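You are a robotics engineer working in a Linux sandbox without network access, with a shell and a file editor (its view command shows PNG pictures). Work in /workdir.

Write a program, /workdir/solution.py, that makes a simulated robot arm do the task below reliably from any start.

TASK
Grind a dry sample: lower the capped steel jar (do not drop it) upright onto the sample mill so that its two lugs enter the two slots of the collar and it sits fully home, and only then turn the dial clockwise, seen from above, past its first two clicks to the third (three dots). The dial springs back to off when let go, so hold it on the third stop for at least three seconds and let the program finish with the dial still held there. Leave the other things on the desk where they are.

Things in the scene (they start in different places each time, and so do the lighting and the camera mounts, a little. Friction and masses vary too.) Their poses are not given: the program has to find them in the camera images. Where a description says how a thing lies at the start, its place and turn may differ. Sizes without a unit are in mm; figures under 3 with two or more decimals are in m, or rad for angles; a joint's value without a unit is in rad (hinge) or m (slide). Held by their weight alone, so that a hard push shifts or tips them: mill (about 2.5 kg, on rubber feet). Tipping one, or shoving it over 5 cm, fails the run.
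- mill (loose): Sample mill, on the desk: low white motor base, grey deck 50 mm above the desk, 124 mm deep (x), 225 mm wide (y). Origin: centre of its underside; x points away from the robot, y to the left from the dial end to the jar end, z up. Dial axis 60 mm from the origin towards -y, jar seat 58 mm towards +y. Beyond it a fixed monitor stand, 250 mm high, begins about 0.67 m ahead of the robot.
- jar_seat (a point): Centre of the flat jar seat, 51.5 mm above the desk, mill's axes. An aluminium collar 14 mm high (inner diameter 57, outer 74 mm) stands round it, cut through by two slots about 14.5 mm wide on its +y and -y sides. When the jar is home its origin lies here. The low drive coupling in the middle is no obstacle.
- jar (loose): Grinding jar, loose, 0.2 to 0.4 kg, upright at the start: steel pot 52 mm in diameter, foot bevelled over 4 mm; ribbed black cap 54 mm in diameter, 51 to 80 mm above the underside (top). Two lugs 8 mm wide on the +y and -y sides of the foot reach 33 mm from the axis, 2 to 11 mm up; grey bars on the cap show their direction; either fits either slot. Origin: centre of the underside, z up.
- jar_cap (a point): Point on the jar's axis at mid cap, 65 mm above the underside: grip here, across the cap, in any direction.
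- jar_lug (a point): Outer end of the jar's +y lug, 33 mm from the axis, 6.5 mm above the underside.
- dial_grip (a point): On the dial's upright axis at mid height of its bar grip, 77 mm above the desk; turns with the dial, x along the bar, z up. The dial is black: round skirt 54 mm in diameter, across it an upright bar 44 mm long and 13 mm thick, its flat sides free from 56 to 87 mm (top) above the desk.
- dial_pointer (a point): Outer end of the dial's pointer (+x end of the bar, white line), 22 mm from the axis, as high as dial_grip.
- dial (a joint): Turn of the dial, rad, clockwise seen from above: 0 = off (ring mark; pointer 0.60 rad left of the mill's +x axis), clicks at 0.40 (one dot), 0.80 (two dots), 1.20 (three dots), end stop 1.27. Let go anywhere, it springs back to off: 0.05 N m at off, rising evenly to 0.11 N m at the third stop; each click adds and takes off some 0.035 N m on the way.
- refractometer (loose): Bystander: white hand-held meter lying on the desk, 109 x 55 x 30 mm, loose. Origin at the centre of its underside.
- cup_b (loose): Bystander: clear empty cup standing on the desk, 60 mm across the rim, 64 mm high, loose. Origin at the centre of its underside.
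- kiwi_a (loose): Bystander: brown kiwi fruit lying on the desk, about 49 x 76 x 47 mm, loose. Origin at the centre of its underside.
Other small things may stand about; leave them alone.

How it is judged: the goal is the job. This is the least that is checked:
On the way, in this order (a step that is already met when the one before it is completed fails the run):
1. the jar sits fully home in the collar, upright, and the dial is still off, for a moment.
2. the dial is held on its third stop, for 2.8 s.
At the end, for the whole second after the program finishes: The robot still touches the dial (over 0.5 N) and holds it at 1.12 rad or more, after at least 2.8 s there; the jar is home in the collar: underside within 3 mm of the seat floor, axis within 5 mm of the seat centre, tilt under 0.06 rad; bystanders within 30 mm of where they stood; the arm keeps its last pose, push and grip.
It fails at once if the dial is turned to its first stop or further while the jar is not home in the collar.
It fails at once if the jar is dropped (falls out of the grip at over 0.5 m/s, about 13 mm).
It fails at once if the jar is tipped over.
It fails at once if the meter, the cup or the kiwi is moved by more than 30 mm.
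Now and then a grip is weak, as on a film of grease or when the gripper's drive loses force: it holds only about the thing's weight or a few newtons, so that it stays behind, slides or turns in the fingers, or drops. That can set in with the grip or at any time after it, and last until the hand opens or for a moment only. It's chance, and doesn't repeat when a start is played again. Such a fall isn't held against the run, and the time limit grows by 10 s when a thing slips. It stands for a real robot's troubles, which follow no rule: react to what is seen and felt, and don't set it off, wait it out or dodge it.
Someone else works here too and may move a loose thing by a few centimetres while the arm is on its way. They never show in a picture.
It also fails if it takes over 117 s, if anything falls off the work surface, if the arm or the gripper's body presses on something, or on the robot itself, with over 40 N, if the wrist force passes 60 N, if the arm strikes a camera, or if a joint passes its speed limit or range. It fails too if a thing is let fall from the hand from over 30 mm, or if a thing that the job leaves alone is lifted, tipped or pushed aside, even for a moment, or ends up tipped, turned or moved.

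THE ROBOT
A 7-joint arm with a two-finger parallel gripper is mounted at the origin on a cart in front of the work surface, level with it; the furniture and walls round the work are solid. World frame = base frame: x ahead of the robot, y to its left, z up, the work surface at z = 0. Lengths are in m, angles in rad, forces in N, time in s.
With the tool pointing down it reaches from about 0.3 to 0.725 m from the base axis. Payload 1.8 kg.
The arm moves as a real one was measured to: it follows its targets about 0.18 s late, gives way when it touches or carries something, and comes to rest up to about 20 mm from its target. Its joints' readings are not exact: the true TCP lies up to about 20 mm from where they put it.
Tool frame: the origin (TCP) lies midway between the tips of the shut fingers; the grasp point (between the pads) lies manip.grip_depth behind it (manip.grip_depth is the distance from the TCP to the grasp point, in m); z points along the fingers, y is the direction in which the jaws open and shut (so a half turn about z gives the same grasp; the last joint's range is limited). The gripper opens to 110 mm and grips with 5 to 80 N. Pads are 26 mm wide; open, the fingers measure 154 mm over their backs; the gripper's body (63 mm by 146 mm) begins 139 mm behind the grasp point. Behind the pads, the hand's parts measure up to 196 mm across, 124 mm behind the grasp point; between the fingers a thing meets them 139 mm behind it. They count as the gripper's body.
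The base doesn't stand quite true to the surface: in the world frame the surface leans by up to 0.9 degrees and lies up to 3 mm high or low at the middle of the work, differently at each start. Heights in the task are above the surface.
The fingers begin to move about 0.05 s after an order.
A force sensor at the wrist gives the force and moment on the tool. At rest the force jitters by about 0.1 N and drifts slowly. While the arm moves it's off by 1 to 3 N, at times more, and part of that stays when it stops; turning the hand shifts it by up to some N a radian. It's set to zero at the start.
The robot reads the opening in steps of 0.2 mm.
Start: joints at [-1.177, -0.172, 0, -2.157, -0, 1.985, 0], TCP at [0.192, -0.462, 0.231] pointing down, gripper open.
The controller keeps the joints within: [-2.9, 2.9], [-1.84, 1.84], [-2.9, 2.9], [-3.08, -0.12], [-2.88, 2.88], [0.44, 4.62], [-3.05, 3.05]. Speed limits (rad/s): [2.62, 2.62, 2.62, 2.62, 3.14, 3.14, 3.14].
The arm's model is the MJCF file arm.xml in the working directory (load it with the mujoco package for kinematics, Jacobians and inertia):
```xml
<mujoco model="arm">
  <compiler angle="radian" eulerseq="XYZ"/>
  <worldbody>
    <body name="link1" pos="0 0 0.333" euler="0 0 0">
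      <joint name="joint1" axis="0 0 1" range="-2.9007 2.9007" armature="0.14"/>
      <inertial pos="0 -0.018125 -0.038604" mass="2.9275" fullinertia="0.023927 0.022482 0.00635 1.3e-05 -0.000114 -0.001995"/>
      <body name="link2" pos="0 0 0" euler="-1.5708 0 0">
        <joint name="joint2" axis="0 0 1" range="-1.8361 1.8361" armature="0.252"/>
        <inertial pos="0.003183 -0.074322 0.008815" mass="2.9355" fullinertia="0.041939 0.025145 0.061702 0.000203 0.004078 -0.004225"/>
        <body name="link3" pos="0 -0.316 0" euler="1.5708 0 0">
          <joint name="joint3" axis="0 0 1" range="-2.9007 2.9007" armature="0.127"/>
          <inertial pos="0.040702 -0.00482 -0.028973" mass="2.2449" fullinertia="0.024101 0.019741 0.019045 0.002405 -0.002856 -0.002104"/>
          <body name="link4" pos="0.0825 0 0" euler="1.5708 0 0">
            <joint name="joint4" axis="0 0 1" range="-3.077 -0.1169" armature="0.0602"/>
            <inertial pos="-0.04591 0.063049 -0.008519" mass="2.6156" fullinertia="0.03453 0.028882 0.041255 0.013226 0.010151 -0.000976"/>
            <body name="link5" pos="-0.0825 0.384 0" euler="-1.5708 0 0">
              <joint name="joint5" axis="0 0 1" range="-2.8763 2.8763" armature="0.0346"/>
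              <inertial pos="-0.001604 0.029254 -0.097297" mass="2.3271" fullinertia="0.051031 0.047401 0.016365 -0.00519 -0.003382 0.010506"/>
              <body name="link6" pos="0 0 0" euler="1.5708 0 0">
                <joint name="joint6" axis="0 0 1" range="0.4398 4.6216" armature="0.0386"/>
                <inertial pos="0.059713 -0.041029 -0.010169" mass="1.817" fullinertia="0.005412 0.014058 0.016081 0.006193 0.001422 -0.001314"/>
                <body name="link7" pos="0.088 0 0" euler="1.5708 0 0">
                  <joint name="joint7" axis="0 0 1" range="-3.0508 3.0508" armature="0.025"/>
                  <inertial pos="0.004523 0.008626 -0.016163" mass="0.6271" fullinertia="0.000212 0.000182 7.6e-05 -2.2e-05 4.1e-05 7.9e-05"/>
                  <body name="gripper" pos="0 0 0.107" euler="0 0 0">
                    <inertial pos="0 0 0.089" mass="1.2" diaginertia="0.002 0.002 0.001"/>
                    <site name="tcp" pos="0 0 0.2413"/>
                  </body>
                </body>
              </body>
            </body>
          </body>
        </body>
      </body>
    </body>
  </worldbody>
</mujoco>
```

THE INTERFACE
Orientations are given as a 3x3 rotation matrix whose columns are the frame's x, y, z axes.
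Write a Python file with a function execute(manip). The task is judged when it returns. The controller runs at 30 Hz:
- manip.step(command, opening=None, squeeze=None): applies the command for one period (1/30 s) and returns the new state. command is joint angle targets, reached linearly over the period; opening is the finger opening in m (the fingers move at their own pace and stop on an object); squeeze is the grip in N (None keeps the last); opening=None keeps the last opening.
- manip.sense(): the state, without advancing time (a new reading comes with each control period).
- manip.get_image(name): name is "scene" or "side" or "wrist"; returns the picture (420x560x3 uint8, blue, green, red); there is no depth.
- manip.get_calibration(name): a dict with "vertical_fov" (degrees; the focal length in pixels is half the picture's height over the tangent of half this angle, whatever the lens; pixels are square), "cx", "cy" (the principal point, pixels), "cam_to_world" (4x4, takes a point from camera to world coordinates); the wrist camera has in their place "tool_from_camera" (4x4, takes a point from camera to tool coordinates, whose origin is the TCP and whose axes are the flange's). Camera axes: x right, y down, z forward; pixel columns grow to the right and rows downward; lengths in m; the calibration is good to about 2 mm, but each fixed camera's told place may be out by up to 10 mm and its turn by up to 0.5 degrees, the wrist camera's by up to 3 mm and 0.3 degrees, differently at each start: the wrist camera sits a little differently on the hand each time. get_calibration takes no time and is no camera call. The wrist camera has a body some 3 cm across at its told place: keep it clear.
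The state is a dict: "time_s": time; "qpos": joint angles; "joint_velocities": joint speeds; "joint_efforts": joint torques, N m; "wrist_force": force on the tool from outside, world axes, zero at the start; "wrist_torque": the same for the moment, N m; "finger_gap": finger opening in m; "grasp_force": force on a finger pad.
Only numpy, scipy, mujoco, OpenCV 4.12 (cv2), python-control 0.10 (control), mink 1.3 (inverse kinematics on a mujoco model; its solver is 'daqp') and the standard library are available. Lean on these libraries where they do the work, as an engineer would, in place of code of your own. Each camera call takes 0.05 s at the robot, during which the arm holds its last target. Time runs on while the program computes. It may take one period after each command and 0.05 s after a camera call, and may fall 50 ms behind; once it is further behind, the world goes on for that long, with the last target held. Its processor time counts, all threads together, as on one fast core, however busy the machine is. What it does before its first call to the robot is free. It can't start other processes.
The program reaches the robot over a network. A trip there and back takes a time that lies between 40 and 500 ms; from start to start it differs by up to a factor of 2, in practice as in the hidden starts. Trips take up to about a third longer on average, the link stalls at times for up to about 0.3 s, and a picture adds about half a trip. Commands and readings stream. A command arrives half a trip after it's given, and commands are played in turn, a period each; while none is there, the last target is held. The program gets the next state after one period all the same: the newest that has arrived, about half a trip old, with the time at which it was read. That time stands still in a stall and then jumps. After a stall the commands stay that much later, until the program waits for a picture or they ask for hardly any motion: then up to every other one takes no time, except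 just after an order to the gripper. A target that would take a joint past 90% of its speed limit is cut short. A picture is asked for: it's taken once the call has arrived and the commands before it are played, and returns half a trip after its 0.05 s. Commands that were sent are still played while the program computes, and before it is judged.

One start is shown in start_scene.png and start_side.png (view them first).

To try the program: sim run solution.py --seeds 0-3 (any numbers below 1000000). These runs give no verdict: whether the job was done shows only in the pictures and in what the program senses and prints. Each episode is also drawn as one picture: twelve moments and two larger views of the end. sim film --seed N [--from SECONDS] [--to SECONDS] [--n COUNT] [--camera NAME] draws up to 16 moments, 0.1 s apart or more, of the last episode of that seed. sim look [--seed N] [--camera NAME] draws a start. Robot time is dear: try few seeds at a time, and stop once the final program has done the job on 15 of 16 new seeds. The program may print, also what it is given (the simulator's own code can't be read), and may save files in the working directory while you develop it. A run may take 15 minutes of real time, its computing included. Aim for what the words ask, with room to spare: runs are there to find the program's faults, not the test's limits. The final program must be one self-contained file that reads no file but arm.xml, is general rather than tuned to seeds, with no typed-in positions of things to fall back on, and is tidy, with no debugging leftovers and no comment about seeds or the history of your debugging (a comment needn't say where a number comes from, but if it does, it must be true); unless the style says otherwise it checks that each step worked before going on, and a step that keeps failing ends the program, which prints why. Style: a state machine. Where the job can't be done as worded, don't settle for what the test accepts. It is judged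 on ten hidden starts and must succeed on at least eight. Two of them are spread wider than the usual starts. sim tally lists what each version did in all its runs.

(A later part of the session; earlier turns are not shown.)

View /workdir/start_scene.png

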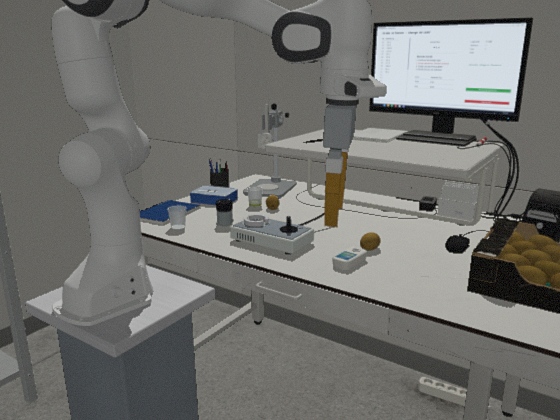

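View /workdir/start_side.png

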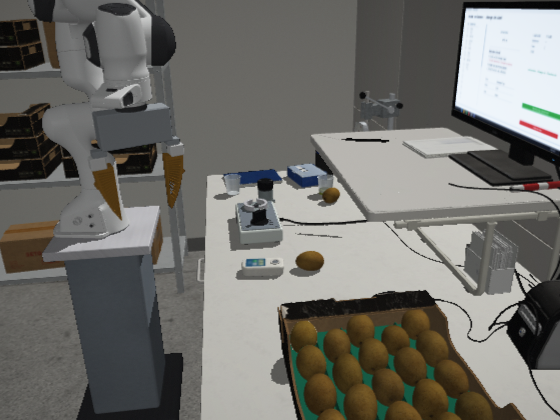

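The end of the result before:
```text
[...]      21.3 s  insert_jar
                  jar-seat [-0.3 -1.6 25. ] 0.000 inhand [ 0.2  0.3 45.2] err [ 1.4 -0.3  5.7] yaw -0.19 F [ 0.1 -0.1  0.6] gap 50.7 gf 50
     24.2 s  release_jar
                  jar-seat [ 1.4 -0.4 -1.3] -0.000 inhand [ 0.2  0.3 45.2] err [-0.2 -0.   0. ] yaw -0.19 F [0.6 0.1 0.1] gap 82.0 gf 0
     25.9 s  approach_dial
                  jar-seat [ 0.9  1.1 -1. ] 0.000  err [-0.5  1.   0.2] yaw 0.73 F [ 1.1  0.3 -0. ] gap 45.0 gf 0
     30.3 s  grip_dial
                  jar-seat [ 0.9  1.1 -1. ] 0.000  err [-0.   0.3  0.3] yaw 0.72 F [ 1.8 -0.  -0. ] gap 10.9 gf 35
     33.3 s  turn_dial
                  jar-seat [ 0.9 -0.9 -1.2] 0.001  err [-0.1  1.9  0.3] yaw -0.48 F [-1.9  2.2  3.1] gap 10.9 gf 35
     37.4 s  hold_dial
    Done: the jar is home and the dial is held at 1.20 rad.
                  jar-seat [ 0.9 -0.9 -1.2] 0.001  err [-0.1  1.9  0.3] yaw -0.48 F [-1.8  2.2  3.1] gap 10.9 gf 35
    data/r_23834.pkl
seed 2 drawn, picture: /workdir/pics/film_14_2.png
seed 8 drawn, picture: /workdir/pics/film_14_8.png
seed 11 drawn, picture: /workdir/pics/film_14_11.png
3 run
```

```bash
cd /workdir; python show.py 23834
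```

View /workdir/m.png

View /workdir/pics/film_14_11.png

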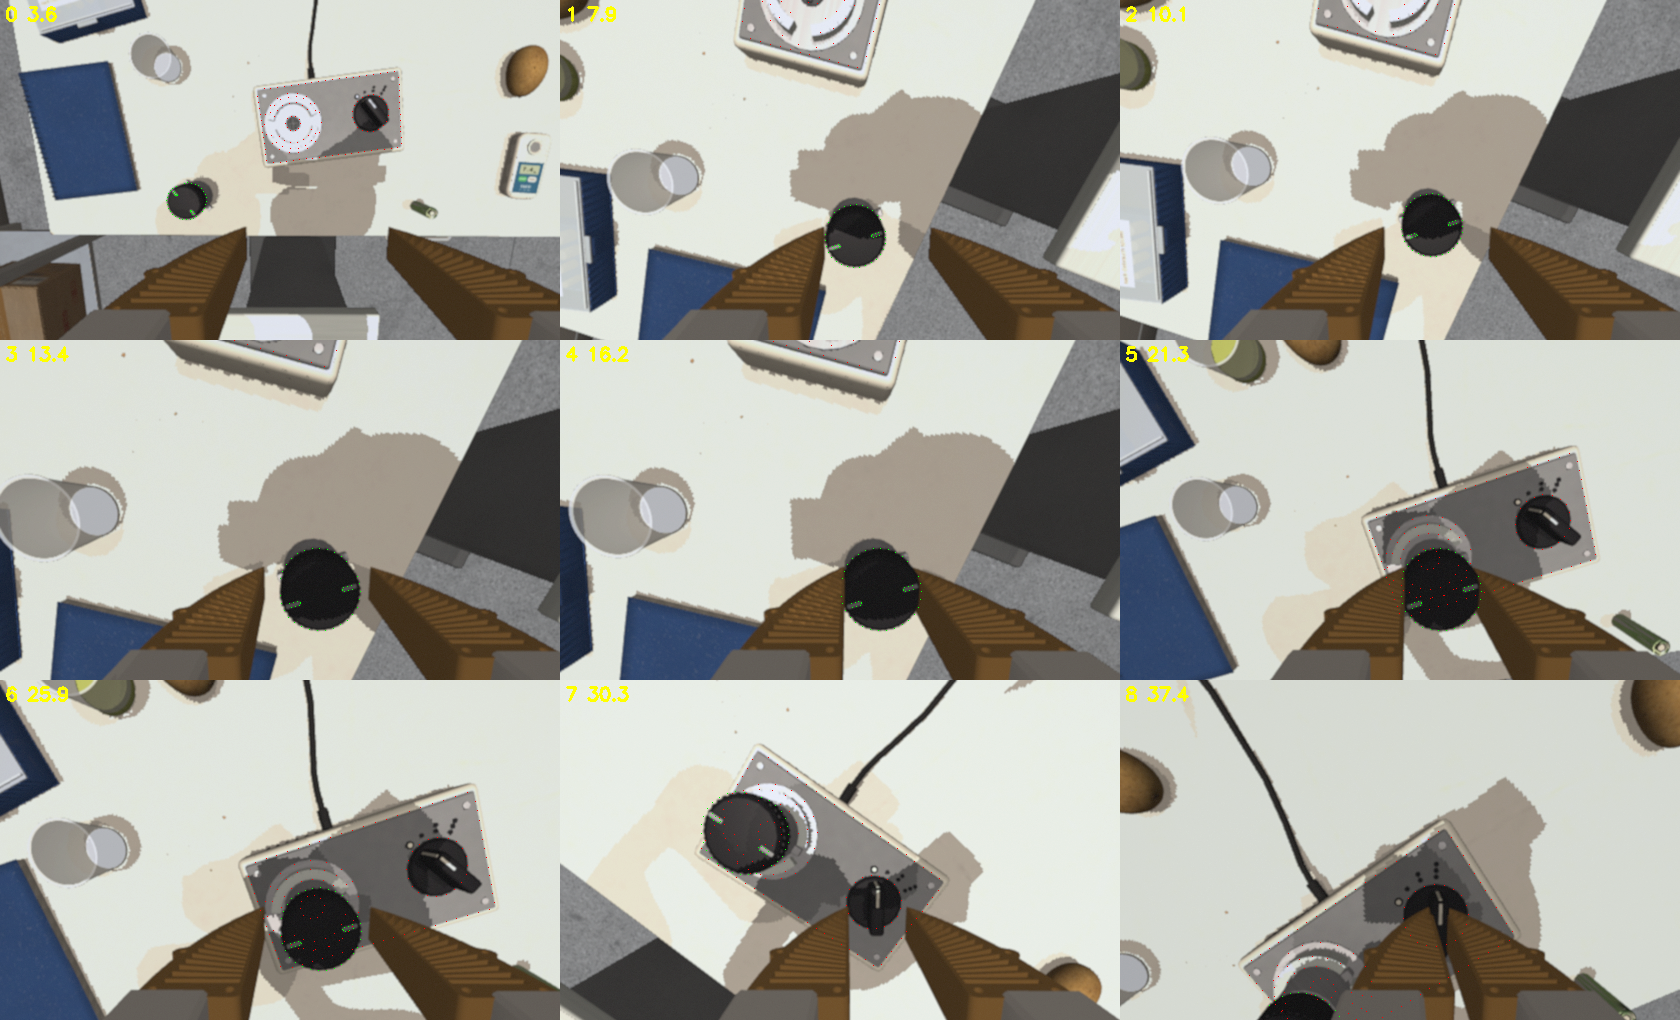

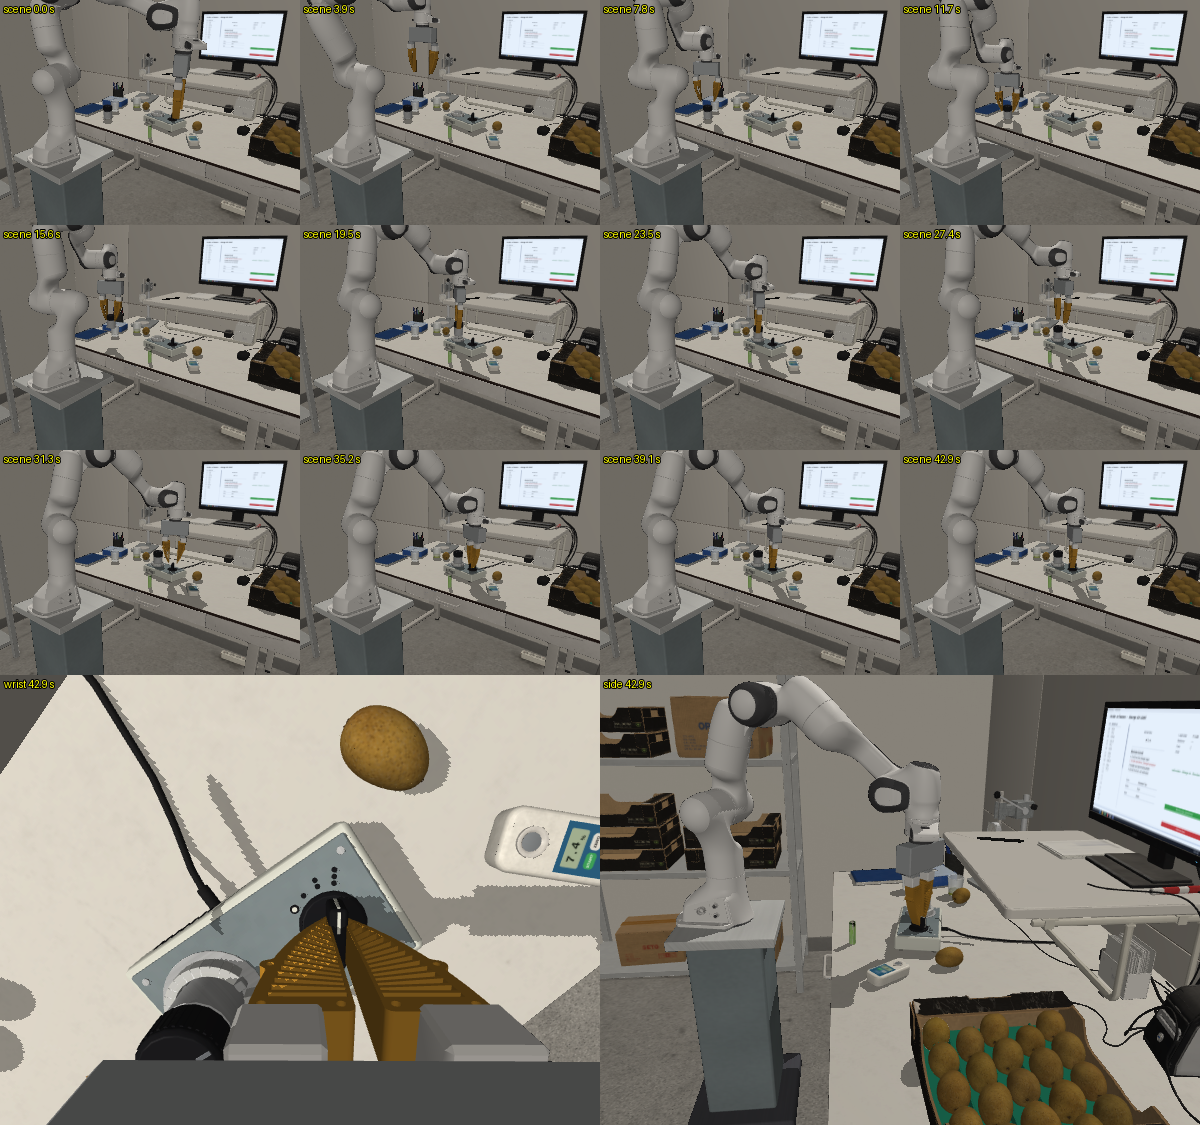

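```bash
cd /workdir; cat > go.sh <<'E'
cat solution.py rec_tail.py > dev.py; sim run dev.py --seeds $1 > out_$1.txt
awk '/^seed.*ran|peaks|Done|Stopped|data\/|Error|File|^seed.*(fail|stop)/{print;next} /^             [a-z]/{print} / mill \[/{sub(/err.*gf 0/,"");print} /drawn/{print}' out_$1.txt
E
sh go.sh 20-27
```

```text
seed 20: ran (39.78 s, 1.12 s of it while the program computed)
  peaks (forces smoothed over 0.04 s; joint_speed as a share of its limit): {'wrist_N': 5.01, 'joint_speed': 0.52}; upsets: ['jar was moved 26 mm at 5.3 s']
                  jar [503.9 115.5  -1.5] -0.91   mill [419.2 -80.7   1.1] 0.01 cup [635.9 173.5  64. ]
             the jar has moved
    Done: the jar is home and the dial is held at 1.20 rad.
    data/r_59402.pkl
seed 21: ran (40.63 s, 1.19 s of it while the program computed)
  peaks (forces smoothed over 0.04 s; joint_speed as a share of its limit): {'wrist_N': 4.1, 'joint_speed': 0.35}
                  jar [435.6 154.6  -1.5] 0.96   mill [437.7 -21.4   3. ] -0.18 cup [569.6 168.6  64. ]
    Done: the jar is home and the dial is held at 1.20 rad.
    data/r_79867.pkl
seed 22: ran (48.59 s, 2.08 s of it while the program computed)
  peaks (forces smoothed over 0.04 s; joint_speed as a share of its limit): {'wrist_N': 5.96, 'joint_speed': 0.47}
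                  jar [513.1 244.7  -4. ] 1.15   mill [ 466.2 -211.1    1.2] 0.07 cup [589.1 208.7  64. ]
    Done: the jar is home and the dial is held at 1.20 rad.
    data/r_52465.pkl
seed 23: ran (47.63 s, 2.02 s of it while the program computed)
  peaks (forces smoothed over 0.04 s; joint_speed as a share of its limit): {'wrist_N': 5.25, 'joint_speed': 0.5}; upsets: ['jar was moved 27 mm at 5.3 s']
                  jar [533.8 106.8  -0.5] -0.63   mill [562.6 -83.2   5.3] -0.17 cup [435.8 214.8  64. ]
             the jar is not where it was
                  jar [555.  123.3   0.3] -0.63   mill [562.6 -83.1   5.3] -0.17 cup [437.  213.3  64. ]
    Done: the jar is home and the dial is held at 1.20 rad.
    data/r_54699.pkl
seed 24: ran (45.27 s, 1.47 s of it while the program computed)
  peaks (forces smoothed over 0.04 s; joint_speed as a share of its limit): {'wrist_N': 6.07, 'joint_speed': 0.48}; upsets: ['jar was moved 35 mm at 5.9 s']
                  jar [594.3 194.6   3.5] -1.29   mill [ 510.4 -138.6    1.6] 0.00 cup [426.3 184.6  64. ]
             the jar has moved
    Done: the jar is home and the dial is held at 1.21 rad.
    data/r_64283.pkl
seed 25: ran (43.94 s, 1.31 s of it while the program computed)
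  peaks (forces smoothed over 0.04 s; joint_speed as a share of its limit): {'wrist_N': 5.74, 'joint_speed': 0.65}
                  jar [608.6 207.6  -1.8] 1.00   mill [ 426.1 -160.5    2.5] -0.06 cup [420.6 165.6  64. ]
    Done: the jar is home and the dial is held at 1.20 rad.
    data/r_25218.pkl
seed 26: ran (44.09 s, 1.25 s of it while the program computed)
  peaks (forces smoothed over 0.04 s; joint_speed as a share of its limit): {'wrist_N': 6.36, 'joint_speed': 0.49}
                  jar [484.8 154.2  -3.7] -0.97   mill [ 464.6 -218.2   -1.1] 0.09 cup [610.8 160.2  64. ]
    Done: the jar is home and the dial is held at 1.20 rad.
    data/r_66967.pkl
seed 27: ran (49.57 s, 1.51 s of it while the program computed)
  peaks (forces smoothed over 0.04 s; joint_speed as a share of its limit): {'wrist_N': 5.48, 'joint_speed': 0.53}; upsets: ['jar was moved 32 mm at 5.8 s']
                  jar [609.7 111.4   1.2] -1.39   mill [470.3 -13.3   1.9] -0.08 cup [477.7 201.4  64. ]
             the jar has moved
    Done: the jar is home and the dial is held at 1.21 rad.
    data/r_48616.pkl
seed 20 drawn, picture: /workdir/pics/film_22_20.png
seed 21 drawn, picture: /workdir/pics/film_22_21.png
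seed 22 drawn, picture: /workdir/pics/film_22_22.png
seed 23 drawn, picture: /workdir/pics/film_22_23.png
seed 24 drawn, picture: /workdir/pics/film_22_24.png
seed 25 drawn, picture: /workdir/pics/film_22_25.png
seed 26 drawn, picture: /workdir/pics/film_22_26.png
seed 27 drawn, picture: /workdir/pics/film_22_27.png
```

```bash
cd /workdir; grep -A1 -E "align_jar|release_jar|lift_jar" out_20-27.txt | grep -E "inhand" | cut -c14-150
cat > t_cup.py <<'E'
from solution import *
import solution as S,pickle,glob
T=[];pk=Plan.peak
def spy(s,sc):
    global last;last=pk(s,sc);return last
Plan.peak=spy
for fn in sorted(glob.glob('data/r_*'))[:15]:
    log,ims,cal,*_=pickle.load(open(fn,'rb'));v=View(*ims[0][:2],cal);c=find_cup(v,ims[1][4],ims[1][3]);o=ims[0][0].copy()
    if c is not None:
        for u in v.project(c+.03*ring(20)).round().astype(int):cv2.circle(o,tuple(u),1,(0,0,255),-1)
    cv2.putText(o,fn[7:-4]+' %.2f'%last[0],(5,20),0,.6,(0,255,255),2);T.append(o[:260])
T.append(pickle.load(open('data/r_54699.pkl','rb'))[1][1][0][40:300])
while len(T)%3:T.append(T[0]*0)
cv2.imwrite('m.png',np.vstack([np.hstack(T[i:i+3]) for i in range(0,len(T),3)]))
E
python t_cup.py
```

View /workdir/m.png

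```text
     jar [482.5 131.8   8.1] -0.90 inhand [ 0.7  0.6 45.7] err [-0.1 -0.2 -0.9] yaw -1.20 F [ 0.1  0.2 -3.2] gap 50.7 gf 50
     jar-seat [-0.4  0.4 23.5] -0.004 inhand [ 0.7  0.4 46. ] err [ 0.2  0.5 -0. ] yaw -0.29 F [-0.4 -0.4 -3.2] gap 50.7 gf 50
     jar-seat [ 1.9  0.9 -1.7] -0.001 inhand [ 0.7  0.4 46. ] err [-0.1  0.3  0.1] yaw -0.28 F [-0.4 -0.3 -0.1] gap 82.0 gf 0
     jar [437.5 154.5  10.5] 0.97 inhand [ 0.2  1.3 45.5] err [-0.5 -0.1 -0.7] yaw 1.05 F [-0.  -0.1 -3.2] gap 49.8 gf 39
     jar-seat [-0.5 -0.9 22.8] -0.001 inhand [ 0.1  1.4 45.7] err [-0.3  0.4 -0.2] yaw -0.10 F [-0.1  0.2 -3.2] gap 49.8 gf 39
     jar-seat [ 0.9  0.8 -1.8] -0.005 inhand [ 0.1  1.4 45.7] err [-0.2 -0.   0. ] yaw -0.10 F [ 0.1 -0.  -0. ] gap 82.0 gf 0
     jar [514.1 243.6   5.7] 1.15 inhand [ 0.1  1.6 46.3] err [0.9 0.4 0.3] yaw -0.00 F [-0.  -0.1 -2.4] gap 50.7 gf 50
     jar-seat [ 0.1  0.1 24.6] 0.002 inhand [ 0.   1.7 46.5] err [0.2 0.1 0.6] yaw -1.08 F [-0.2 -0.  -2.3] gap 50.7 gf 50
     jar-seat [ 1.9 -0.7 -0.9] -0.005 inhand [ 0.   1.7 46.5] err [-0.2  0.1 -0. ] yaw -1.08 F [-0.2 -0.2  0.1] gap 82.0 gf 0
     jar [553.9 124.8  11.3] -0.62 inhand [ 1.6  1.5 46.1] err [ 0.1  0.3 -1.4] yaw -1.05 F [-0.2  0.  -3.2] gap 50.7 gf 50
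     jar-seat [-0.3 -0.2 23.6] 0.001 inhand [ 1.8  1.5 45.9] err [-0.4 -0.  -0.3] yaw -0.60 F [-0.4  0.4 -3.1] gap 50.7 gf 50
     jar-seat [ 0.8  0.3 -1.3] -0.010 inhand [ 1.8  1.5 45.9] err [-0.2 -0.  -0. ] yaw -0.60 F [-0.4  0.4  0. ] gap 82.0 gf 0
     jar [561.6 182.   12.7] -1.29 inhand [ 1.  -1.7 46.9] err [ 0.7  0.3 -0.7] yaw 0.60 F [ 0.3 -0.2 -2.9] gap 50.7 gf 50
     jar-seat [ 0.   0.1 24.6] 0.001 inhand [ 1.5 -1.4 46.7] err [-0.2  0.4  0.3] yaw -1.25 F [ 0.1  0.4 -2.7] gap 50.7 gf 50
     jar-seat [ 1.2 -0.5 -0.5] -0.002 inhand [ 1.5 -1.4 46.7] err [-0.3  0.1 -0. ] yaw -1.25 F [ 0.1  0.1 -0.1] gap 82.0 gf 0
     jar [609.2 207.9   6.2] 1.00 inhand [-18.6  -1.4  42.8] err [ 0.1 -0.2 -0.2] yaw -0.00 F [-0.2  0.3 -2.3] gap 49.5 gf 48
     jar-seat [-1.4 -0.2 25. ] -0.000 inhand [-18.6  -1.3  42.9] err [0.2 0.4 0.8] yaw -1.06 F [-0.1  0.  -2. ] gap 49.5 gf 48
     jar-seat [ 1.7 -0.1 -3. ] -0.001 inhand [-18.6  -1.3  42.9] err [-0.5  0.2  0.2] yaw -1.06 F [-0.1 -0.1  0.3] gap 82.0 gf 0
     jar [486.4 150.5   4.5] -0.97 inhand [ 0.   0.1 45.9] err [-1.   0.2 -2. ] yaw 1.35 F [-0.   0.1 -3.9] gap 50.7 gf 50
     jar-seat [-0.6  0.  23.3] -0.001 inhand [-0.1  0.4 45.9] err [-0.5  0.1 -0.7] yaw -0.73 F [ 0.2  0.1 -3.8] gap 50.7 gf 50
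     jar-seat [ 1.6 -0.4 -1.3] -0.001 inhand [-0.1  0.4 45.9] err [ 0.3 -0.1  0.3] yaw -0.73 F [0.  0.  0.1] gap 82.0 gf 0
     jar [585.  127.2  10.9] -1.38 inhand [-5.5  2.9 46.2] err [-0.4 -0.2 -2.5] yaw 0.45 F [-0.6  0.6 -3.8] gap 50.7 gf 50
     jar-seat [-0.3 -0.2 23.3] 0.001 inhand [-5.4  3.4 46.2] err [-0.1 -0.3 -0.5] yaw -1.38 F [-0.1  0.4 -3.3] gap 50.7 gf 50
     jar-seat [ 2.2 -0.1 -1.1] 0.004 inhand [-5.4  3.4 46.2] err [0.2 0.  0.4] yaw -1.38 F [-0.3  0.1  0.1] gap 82.0 gf 0
Traceback (most recent call last):
  File "/workdir/t_cup.py", line 8, in <module>
    log,ims,cal,*_=pickle.load(open(fn,'rb'));v=View(*ims[0][:2],cal);c=find_cup(v,ims[1][4],ims[1][3]);o=ims[0][0].copy()
                                                                        ~~~~~~~~^^^^^^^^^^^^^^^^^^^^^^^
  File "/workdir/solution.py", line 377, in find_cup
    plan = Plan(view, np.r_[jar[:2, 3], height], 0.19)
                            ~~~^^^^^^^
TypeError: 'NoneType' object is not subscriptable
```

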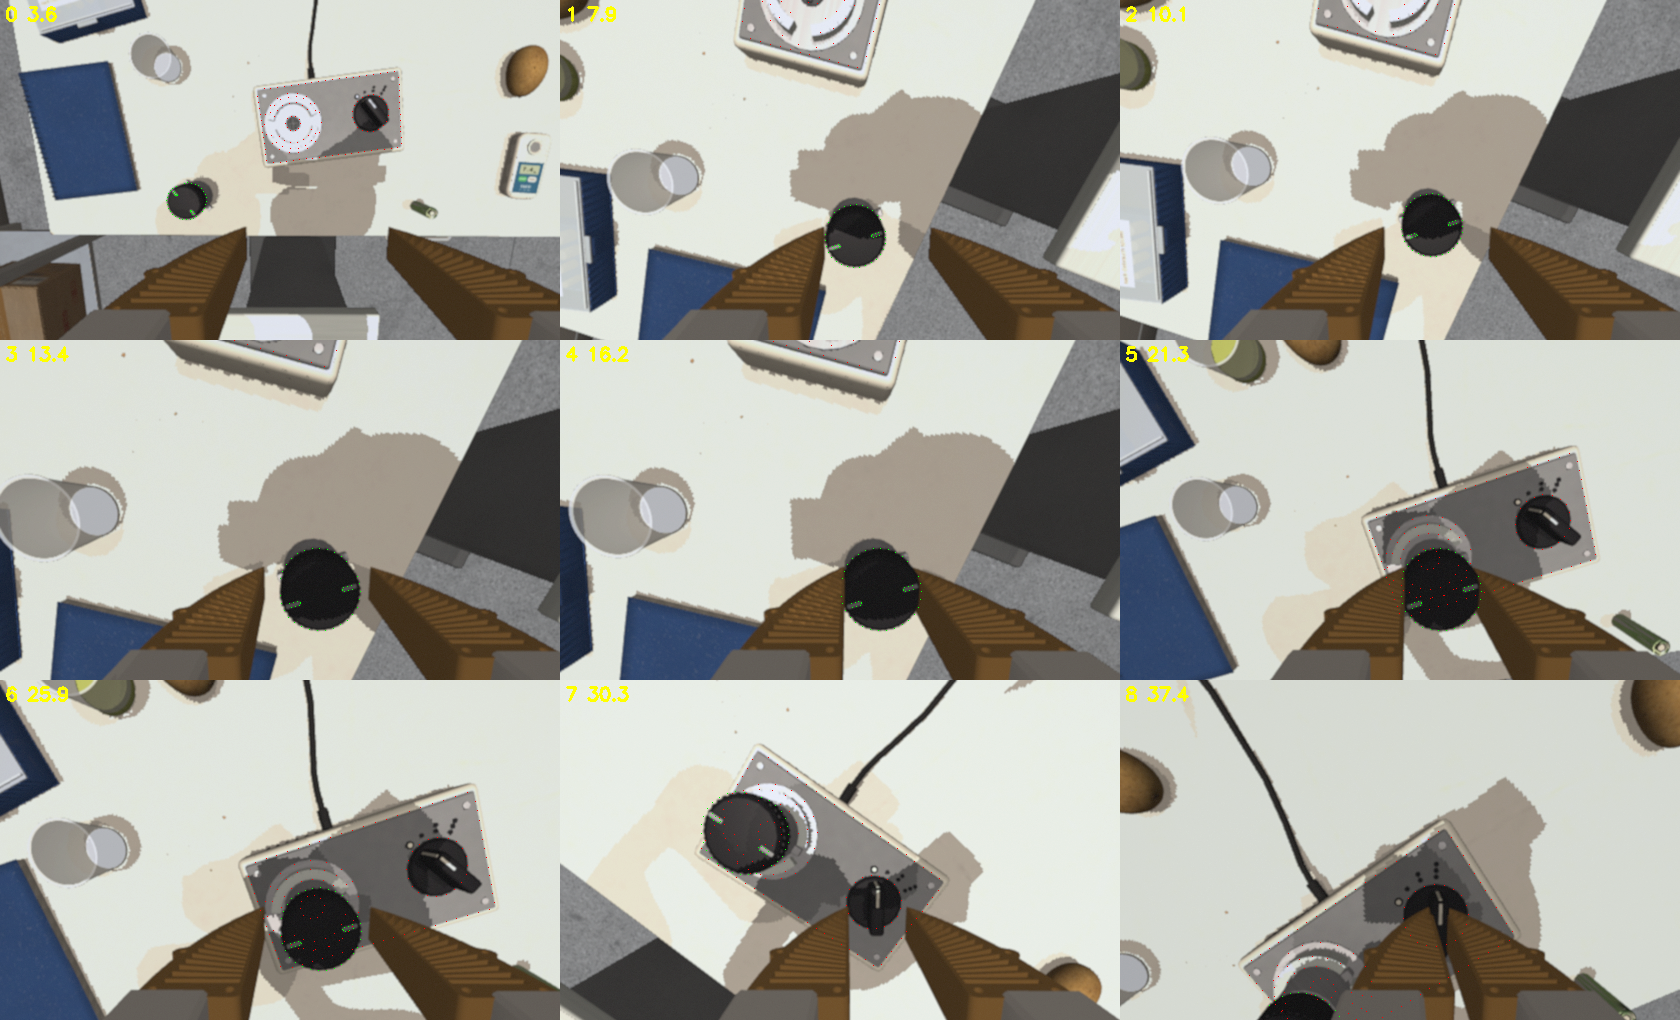

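```bash
cd /workdir; sed -i 's/c=find_cup(v,ims\[1\]\[4\],ims\[1\]\[3\])/k=1 if ims[1][4] is not None else 2;print(fn,k);c=find_cup(v,ims[k][4],ims[k][3])/' t_cup.py; python t_cup.py
```

View /workdir/m.png

```text
data/r_23834.pkl 1
data/r_25218.pkl 1
data/r_2886.pkl 1
data/r_48616.pkl 1
data/r_52465.pkl 2
data/r_54699.pkl 1
data/r_59402.pkl 1
data/r_64283.pkl 1
data/r_66967.pkl 1
data/r_79867.pkl 1
data/r_91509.pkl 1
data/r_99904.pkl 1
```

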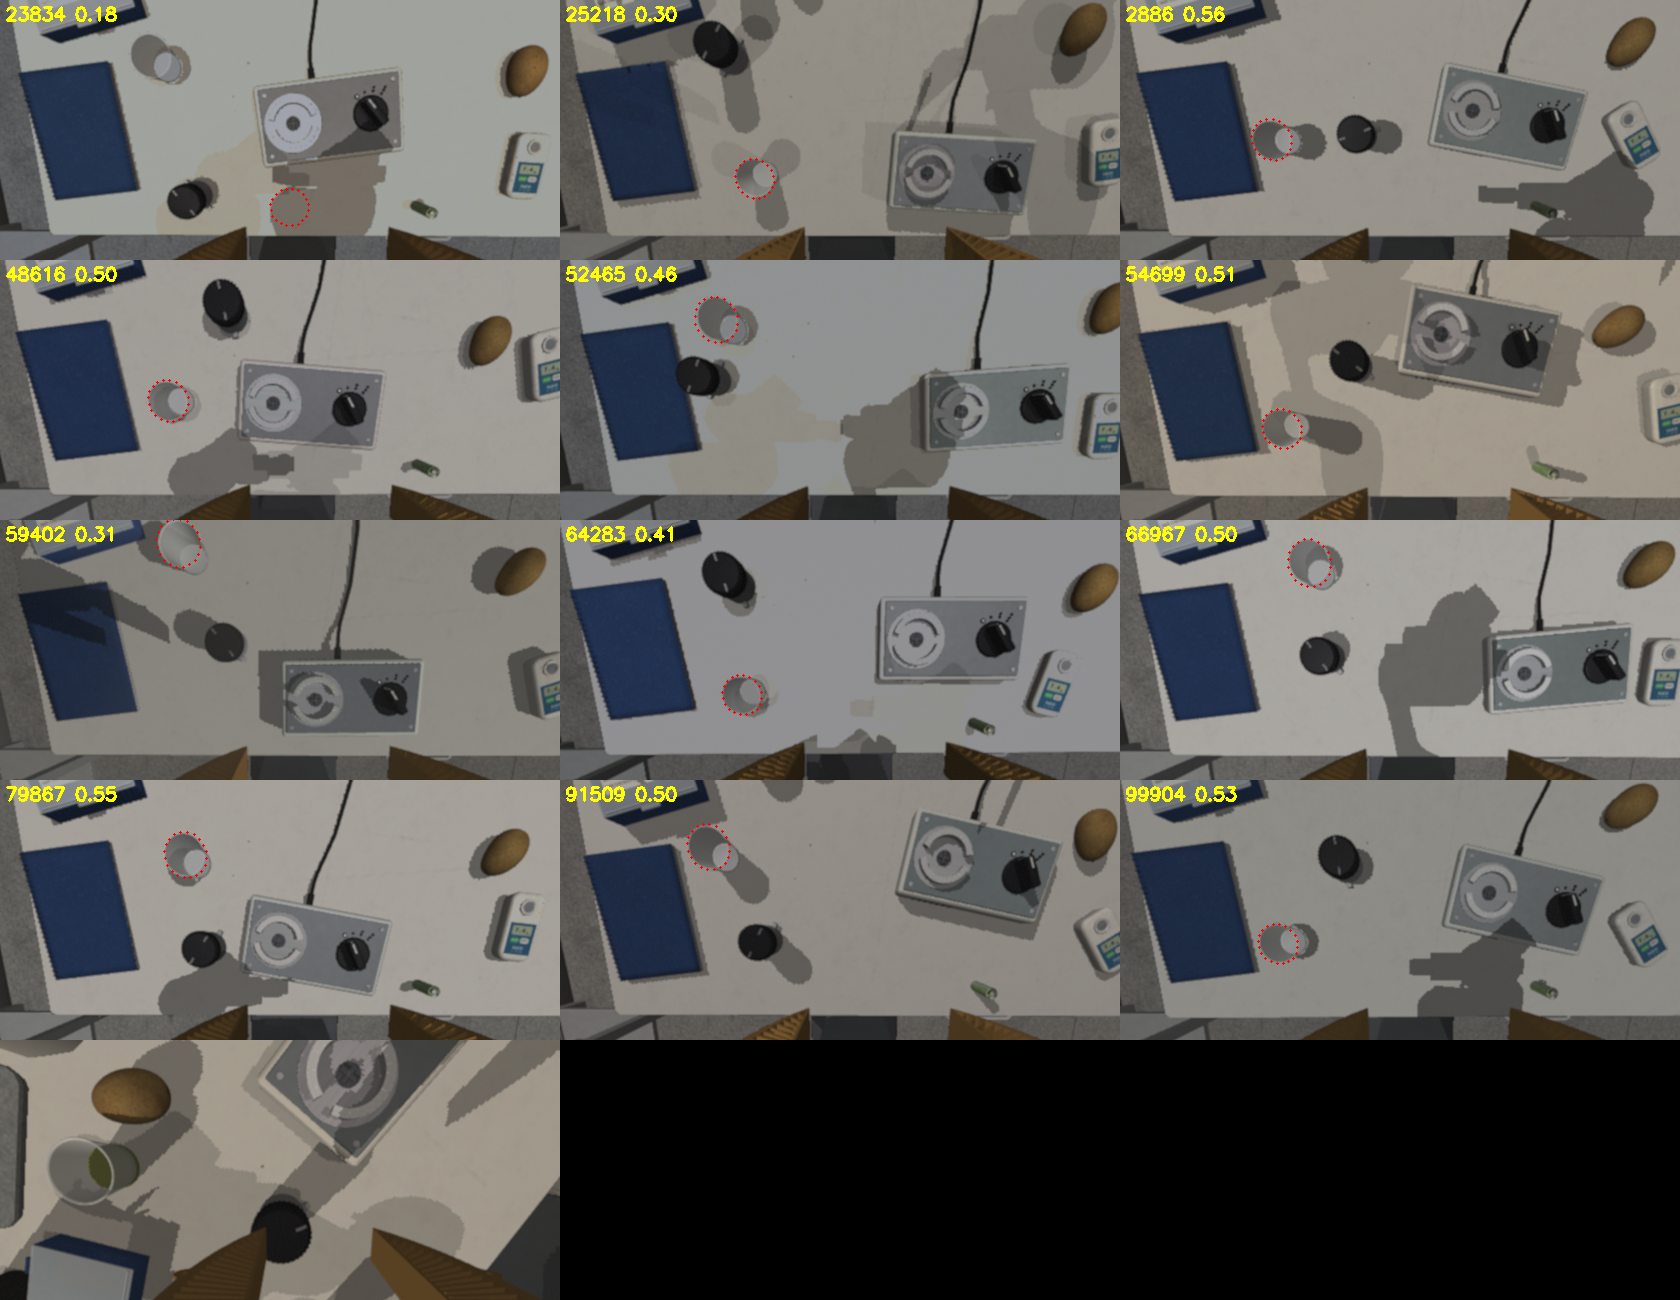

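```bash
cd /workdir; export OMP_NUM_THREADS=1 OPENBLAS_NUM_THREADS=1
cat > t_m.py <<'E'
import re,sys,pickle,glob
src=open('solution.py').read().replace('    if support < 0.4:','    DBG.append([round(float(support),2)])\n    if support < 0.4:').replace('    if both_bars.max() <','    DBG[-1].append(round(float(both_bars.max()),2))\n    if both_bars.max() <')
if len(sys.argv)>1: src=src.replace('** self.GAMMA).mean(axis=2)','** self.GAMMA) @ np.float32([.6,.25,.15])')
DBG=[];exec(src);np.set_printoptions(precision=1,suppress=True,linewidth=200);cv2.setNumThreads(1)
_f=fit_jar
def fit_jar(*a):
    r=_f(*a);DBG[-1].append(round(float(r[1]),2));return r
for fn in sorted(glob.glob('data/r_*')):
    log,ims,cal,mill,jar=pickle.load(open(fn,'rb'));v=View(*ims[0][:2],cal);DBG.clear();j=find_jar(v,ims[1][3],v.camera[:3,3],.42);print(fn,j is not None,DBG)
    js=[];ms=[];hs=[]
    for i,(im,tool,t,*_) in enumerate(ims[:10]):
        m,j=ims[i+1][3:5] if i+1<len(ims) else (mill,jar);v=View(im,tool,cal)
        if j is None:continue
        DBG.clear();jj,_=fit_jar(v,j,.005);js.append(DBG[0][1:])
        if i==0 or mill_distance(m,tool[:3,3])==0:
            if i and _>.6:hs.append((relative(m,jj)[:3,3]-SEAT)*1000)
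            v.mask_jar(j);ms.append(round(float(fit_outline(v,mill_outline,m,.002)[1]),2))
    print('   ',js,'\n   ',ms,*hs[-2:])
E
python t_m.py > a.txt & python t_m.py b > b.txt; wait; cat a.txt; grep data b.txt
```

```text
data/r_23834.pkl True [[0.92, 0.74, 0.95], [0.2, 0.0], [0.2, 0.0], [0.18, 0.0]]
    [[0.72, 0.95], [0.33, 0.93], [0.53, 0.92], [0.86, 0.95], [0.88, 0.94], [0.87, 0.97], [0.88, 0.98], [0.85, 0.87], [0.0]] 
    [0.86, 0.97, 0.96, 0.95, 0.97] [ 1.3 -0.5 -1.4] [ 1.5 -0.1 -1.1]
data/r_25218.pkl True [[0.97, 0.91, 0.98], [0.23, 0.0], [0.25, 0.0], [0.32, 0.0]]
    [[0.93, 0.99], [0.94, 0.98], [0.96, 0.97], [0.91, 0.94], [0.75, 0.91], [0.91, 0.97], [0.99, 0.92], [0.0]] 
    [0.92, 0.9, 0.9, 0.94, 0.97] [ 1.6 -0.1 -3.1] [ 1.3  0.4 -1.7]
data/r_2886.pkl True [[0.92, 0.65, 0.92], [0.0, 0.0], [0.25, 0.0], [0.25, 0.0]]
    [[0.65, 0.92], [0.91, 0.89], [0.71, 0.95], [0.72, 0.95], [0.75, 0.99], [0.55, 0.97], [0.53, 0.99], [0.54, 0.98], [0.67, 0.91], [0.0]] 
    [0.93, 0.95, 0.96, 0.97, 0.95, 1.0] [ 1.2  0.2 -1.1] [ 1.2  0.5 -0.9]
data/r_48616.pkl True [[0.92, 0.95, 0.95], [0.2, 0.0], [0.2, 0.0]]
    [[0.95, 0.95], [0.74, 0.9], [0.81, 0.88], [0.84, 0.91], [0.86, 0.96], [0.73, 0.94], [0.86, 0.94], [0.98, 0.9], [0.91, 0.91], [0.0]] 
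    [0.91, 0.96, 0.94, 0.92, 0.94, 0.97] [ 2.3 -0.1 -1.1] [ 1.8  0.1 -0.8]
data/r_52465.pkl False [[0.35, 0.0], [0.18, 0.0], [0.17, 0.0], [0.18, 0.0]]
    [[0.78, 0.91], [0.77, 0.96], [0.81, 0.91], [0.82, 0.97], [0.67, 1.0], [0.68, 1.0], [0.71, 0.9], [0.77, 0.92], [0.0]] 
    [0.93, 0.95, 0.95, 0.9, 0.97] [ 1.7 -0.8 -0.9] [ 1.7 -0.7 -1.2]
data/r_54699.pkl True [[0.82, 0.87, 0.88], [0.2, 0.0], [0.2, 0.0], [0.0, 0.0]]
    [[0.86, 0.88], [0.0], [0.79, 0.93], [0.96, 0.96], [1.0, 0.95], [0.9, 0.96], [0.76, 0.97], [0.75, 0.99], [0.6, 0.98], [0.82, 0.92]] 
    [0.93, 0.97, 0.97, 0.96, 0.98] [ 0.9  0.2 -1.3] [ 0.9  0.6 -1.3]
data/r_59402.pkl True [[0.95, 0.48, 0.97], [0.22, 0.0], [0.8, 0.0, 0.0], [0.22, 0.0]]
    [[0.47, 0.97], [0.63, 1.0], [0.59, 1.0], [0.69, 0.99], [0.68, 0.99], [0.43, 1.0], [0.46, 0.98], [0.37, 0.89], [0.0]] 
    [0.88, 0.92, 0.94, 0.89, 0.95] [ 2.1  0.8 -1.7] [ 2.2  1.4 -1.3]
data/r_64283.pkl True [[0.93, 1.01, 0.93], [0.43, 0.0, 0.0], [0.47, 0.0, 0.0], [0.2, 0.0]]
    [[0.99, 0.93], [0.8, 0.95], [0.83, 0.88], [0.83, 0.97], [0.85, 0.97], [0.94, 0.97], [0.92, 0.97], [0.92, 0.95], [1.1, 0.91], [0.0]] 
    [0.87, 0.96, 0.95, 0.96, 0.94, 0.96] [ 1.4 -0.3 -0.5] [ 1.5 -0.4 -1. ]
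data/r_66967.pkl True [[0.88, 0.64, 0.9], [0.22, 0.0], [0.23, 0.0], [0.18, 0.0], [0.29, 0.0]]
    [[0.64, 0.9], [0.68, 0.95], [0.7, 0.95], [0.68, 0.93], [0.79, 0.96], [0.79, 0.96], [0.8, 0.95], [0.77, 0.84], [0.0]] 
    [0.95, 0.98, 0.98, 0.98, 0.96, 0.96] [ 1.5 -0.4 -1.3] [ 1.8  0.1 -1.4]
data/r_79867.pkl True [[0.88, 0.76, 0.9], [0.25, 0.0], [0.17, 0.0]]
    [[0.76, 0.9], [0.81, 0.93], [0.87, 0.95], [0.75, 0.99], [0.78, 0.99], [0.77, 0.93], [0.69, 0.88], [0.0]] 
    [0.98, 0.94, 0.97, 0.98, 0.97] [ 0.7  0.7 -1.9] [ 1.1  1.3 -1.4]
data/r_91509.pkl True [[0.88, 0.8, 0.91], [0.35, 0.0], [0.32, 0.0], [0.33, 0.0], [0.0, 0.0]]
    [[0.81, 0.92], [0.94, 0.93], [0.94, 0.96], [0.9, 0.97], [0.63, 0.99], [0.63, 0.99], [0.72, 0.95], [0.93, 0.91], [0.0]] 
    [0.92, 0.96, 0.95, 0.94, 0.93, 0.96] [ 1.3 -0.3 -1.3] [ 1.  -0.1 -1.1]
data/r_99904.pkl True [[0.92, 0.7, 0.95], [0.3, 0.0], [0.18, 0.0], [0.33, 0.0], [0.17, 0.0]]
    [[0.7, 0.95], [0.7, 0.95], [0.67, 0.95], [0.69, 0.96], [0.69, 1.0], [0.72, 0.99], [0.72, 0.93], [0.83, 0.91], [0.8, 0.9], [0.81, 0.9]] 
    [0.95, 0.96, 0.95, 0.97, 0.95, 0.98, 0.98] [ 1.9  0.4 -0.7] [ 1.9  0.4 -0.6]
data/r_23834.pkl True [[0.93, 0.73, 0.95], [0.0, 0.0], [0.19, 0.0], [0.22, 0.0]]
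data/r_25218.pkl True [[0.97, 0.9, 0.98], [0.23, 0.0], [0.26, 0.0], [0.27, 0.0]]
data/r_2886.pkl True [[0.92, 0.64, 0.92], [0.12, 0.0], [0.27, 0.0], [0.27, 0.0]]
data/r_48616.pkl True [[0.92, 0.94, 0.95], [0.22, 0.0], [0.0, 0.0]]
data/r_52465.pkl False [[0.35, 0.0], [0.27, 0.0], [0.16, 0.0], [0.23, 0.0]]
data/r_54699.pkl True [[0.82, 0.84, 0.88], [0.28, 0.0], [0.22, 0.0], [0.1, 0.0]]
data/r_59402.pkl True [[0.95, 0.48, 0.97], [0.82, 0.0, 0.0], [0.18, 0.0], [0.2, 0.0]]
data/r_64283.pkl True [[0.93, 1.01, 0.93], [0.47, 0.0, 0.0], [0.43, 0.0, 0.0], [0.18, 0.0]]
data/r_66967.pkl True [[0.87, 0.64, 0.9], [0.28, 0.0], [0.23, 0.0], [0.18, 0.0], [0.29, 0.0]]
data/r_79867.pkl True [[0.88, 0.76, 0.91], [0.23, 0.0], [0.2, 0.0]]
data/r_91509.pkl True [[0.88, 0.81, 0.92], [0.26, 0.0], [0.37, 0.0], [0.33, 0.0], [0.0, 0.0]]
data/r_99904.pkl True [[0.92, 0.7, 0.95], [0.3, 0.0], [0.24, 0.0], [0.4, -0.01, 0.0], [0.2, 0.0]]
```

```bash
cd /workdir; export OMP_NUM_THREADS=1 OPENBLAS_NUM_THREADS=1
cat > t_c.py <<'E'
from solution import *
import pickle,glob
cv2.setNumThreads(1)
C=[]
for fn in sorted(glob.glob('data/r_*')):
    log,ims,cal,mill,jar=pickle.load(open(fn,'rb'))
    for i in (0,1):
        j=ims[i+1][4] if ims[i+1][4] is not None else ims[i+2][4];C.append((fn[7:12],View(*ims[i][:2],cal),j,ims[1][3]))
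for n,v,j,m in C:
    plan=Plan(v,np.r_[v.camera[:2,3],.065],.42);d=(plan.mean_shade(.033,.042)-plan.mean_shade(0,.024))*plan.visible
    e=np.mean([plan.match(plan.edges,r*ring(60),ring(60)) for r in(.026,.029,.032)],axis=0);o=[]
    for s in(d.copy(),e.copy(),np.maximum(d,0)*np.maximum(e,0)):
        s[mill_distance(m,plan.points)==0]=0;L=[]
        for k in range(3):
            a,p=plan.peak(s);L.append('%.2f/%3d'%(a,np.linalg.norm(p[:2]-j[:2,3])*1000));s[plan.distance(p)<.04]=0
        o.append(' '.join(L))
    print(n,' | '.join(o))
E
python t_c.py
```

```text
23834 1.05/  6 0.49/283 0.49/103 | 0.85/  1 0.47/196 0.39/169 | 0.87/  1 0.17/207 0.17/105
23834 1.22/  3 0.73/254 0.62/238 | 0.79/  0 0.45/171 0.41/122 | 0.91/  1 0.23/259 0.17/193
25218 1.11/  3 0.51/386 0.46/257 | 0.82/  0 0.59/249 0.53/ 72 | 0.89/  0 0.18/ 99 0.18/386
25218 1.28/  1 0.99/203 0.77/272 | 0.89/  1 0.56/ 63 0.47/206 | 1.14/  1 0.46/206 0.23/270
2886. 1.04/  3 0.55/271 0.51/186 | 0.89/  1 0.62/ 75 0.52/ 41 | 0.91/  1 0.28/ 73 0.22/ 39
2886. 1.33/  0 0.50/210 0.47/210 | 0.89/  0 0.41/131 0.39/105 | 1.18/  0 0.19/210 0.17/198
48616 1.21/  3 0.52/226 0.49/250 | 0.85/  0 0.52/155 0.46/464 | 1.00/  1 0.18/321 0.18/249
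48616 1.14/  3 0.58/257 0.58/202 | 0.61/  0 0.52/141 0.47/146 | 0.67/  0 0.16/171 0.14/267
52465 0.99/ 17 0.49/ 95 0.47/139 | 0.69/  1 0.43/ 85 0.43/589 | 0.59/  3 0.18/295 0.17/ 93
52465 1.14/  6 0.55/144 0.53/106 | 0.89/  2 0.49/ 78 0.44/390 | 0.93/  2 0.21/107 0.17/367
54699 1.37/  2 0.50/284 0.48/186 | 0.90/  0 0.57/112 0.39/409 | 1.21/  1 0.20/112 0.19/284
54699 1.21/ 25 0.82/310 0.40/270 | 0.73/ 27 0.41/273 0.39/216 | 0.86/ 27 0.19/313 0.16/273
59402 0.89/  0 0.47/269 0.46/400 | 0.86/  0 0.52/393 0.48/265 | 0.77/  0 0.22/265 0.21/394
59402 0.96/  1 0.39/323 0.37/201 | 0.85/  0 0.42/234 0.40/106 | 0.82/  0 0.12/197 0.11/166
64283 1.08/  2 0.58/150 0.56/442 | 0.78/  0 0.46/512 0.43/169 | 0.85/  0 0.22/439 0.20/395
64283 1.48/  1 0.45/293 0.44/238 | 0.88/  1 0.44/180 0.42/150 | 1.29/  1 0.14/239 0.13/143
66967 1.08/  5 0.50/137 0.50/157 | 0.88/  1 0.49/120 0.44/474 | 0.90/  1 0.19/139 0.18/222
66967 1.08/  3 0.55/204 0.52/187 | 0.88/  1 0.44/211 0.41/170 | 0.94/  1 0.21/210 0.20/170
79867 1.15/  3 0.54/262 0.49/231 | 0.87/  1 0.44/442 0.41/459 | 0.99/  1 0.18/209 0.17/268
79867 1.06/  3 0.55/248 0.53/221 | 0.84/  0 0.45/135 0.41/152 | 0.85/  0 0.20/133 0.20/248
91509 1.33/  5 0.49/241 0.48/111 | 0.90/  1 0.61/ 86 0.47/ 68 | 1.17/  1 0.21/241 0.21/ 86
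91509 1.37/  3 0.49/128 0.47/205 | 0.91/  0 0.57/ 94 0.37/142 | 1.24/  0 0.20/ 94 0.18/130
99904 1.11/  1 0.48/178 0.47/297 | 0.87/  1 0.52/478 0.44/280 | 0.95/  1 0.19/478 0.18/178
99904 1.11/  1 0.49/213 0.47/188 | 0.86/  1 0.55/155 0.45/153 | 0.94/  1 0.18/215 0.17/153
```

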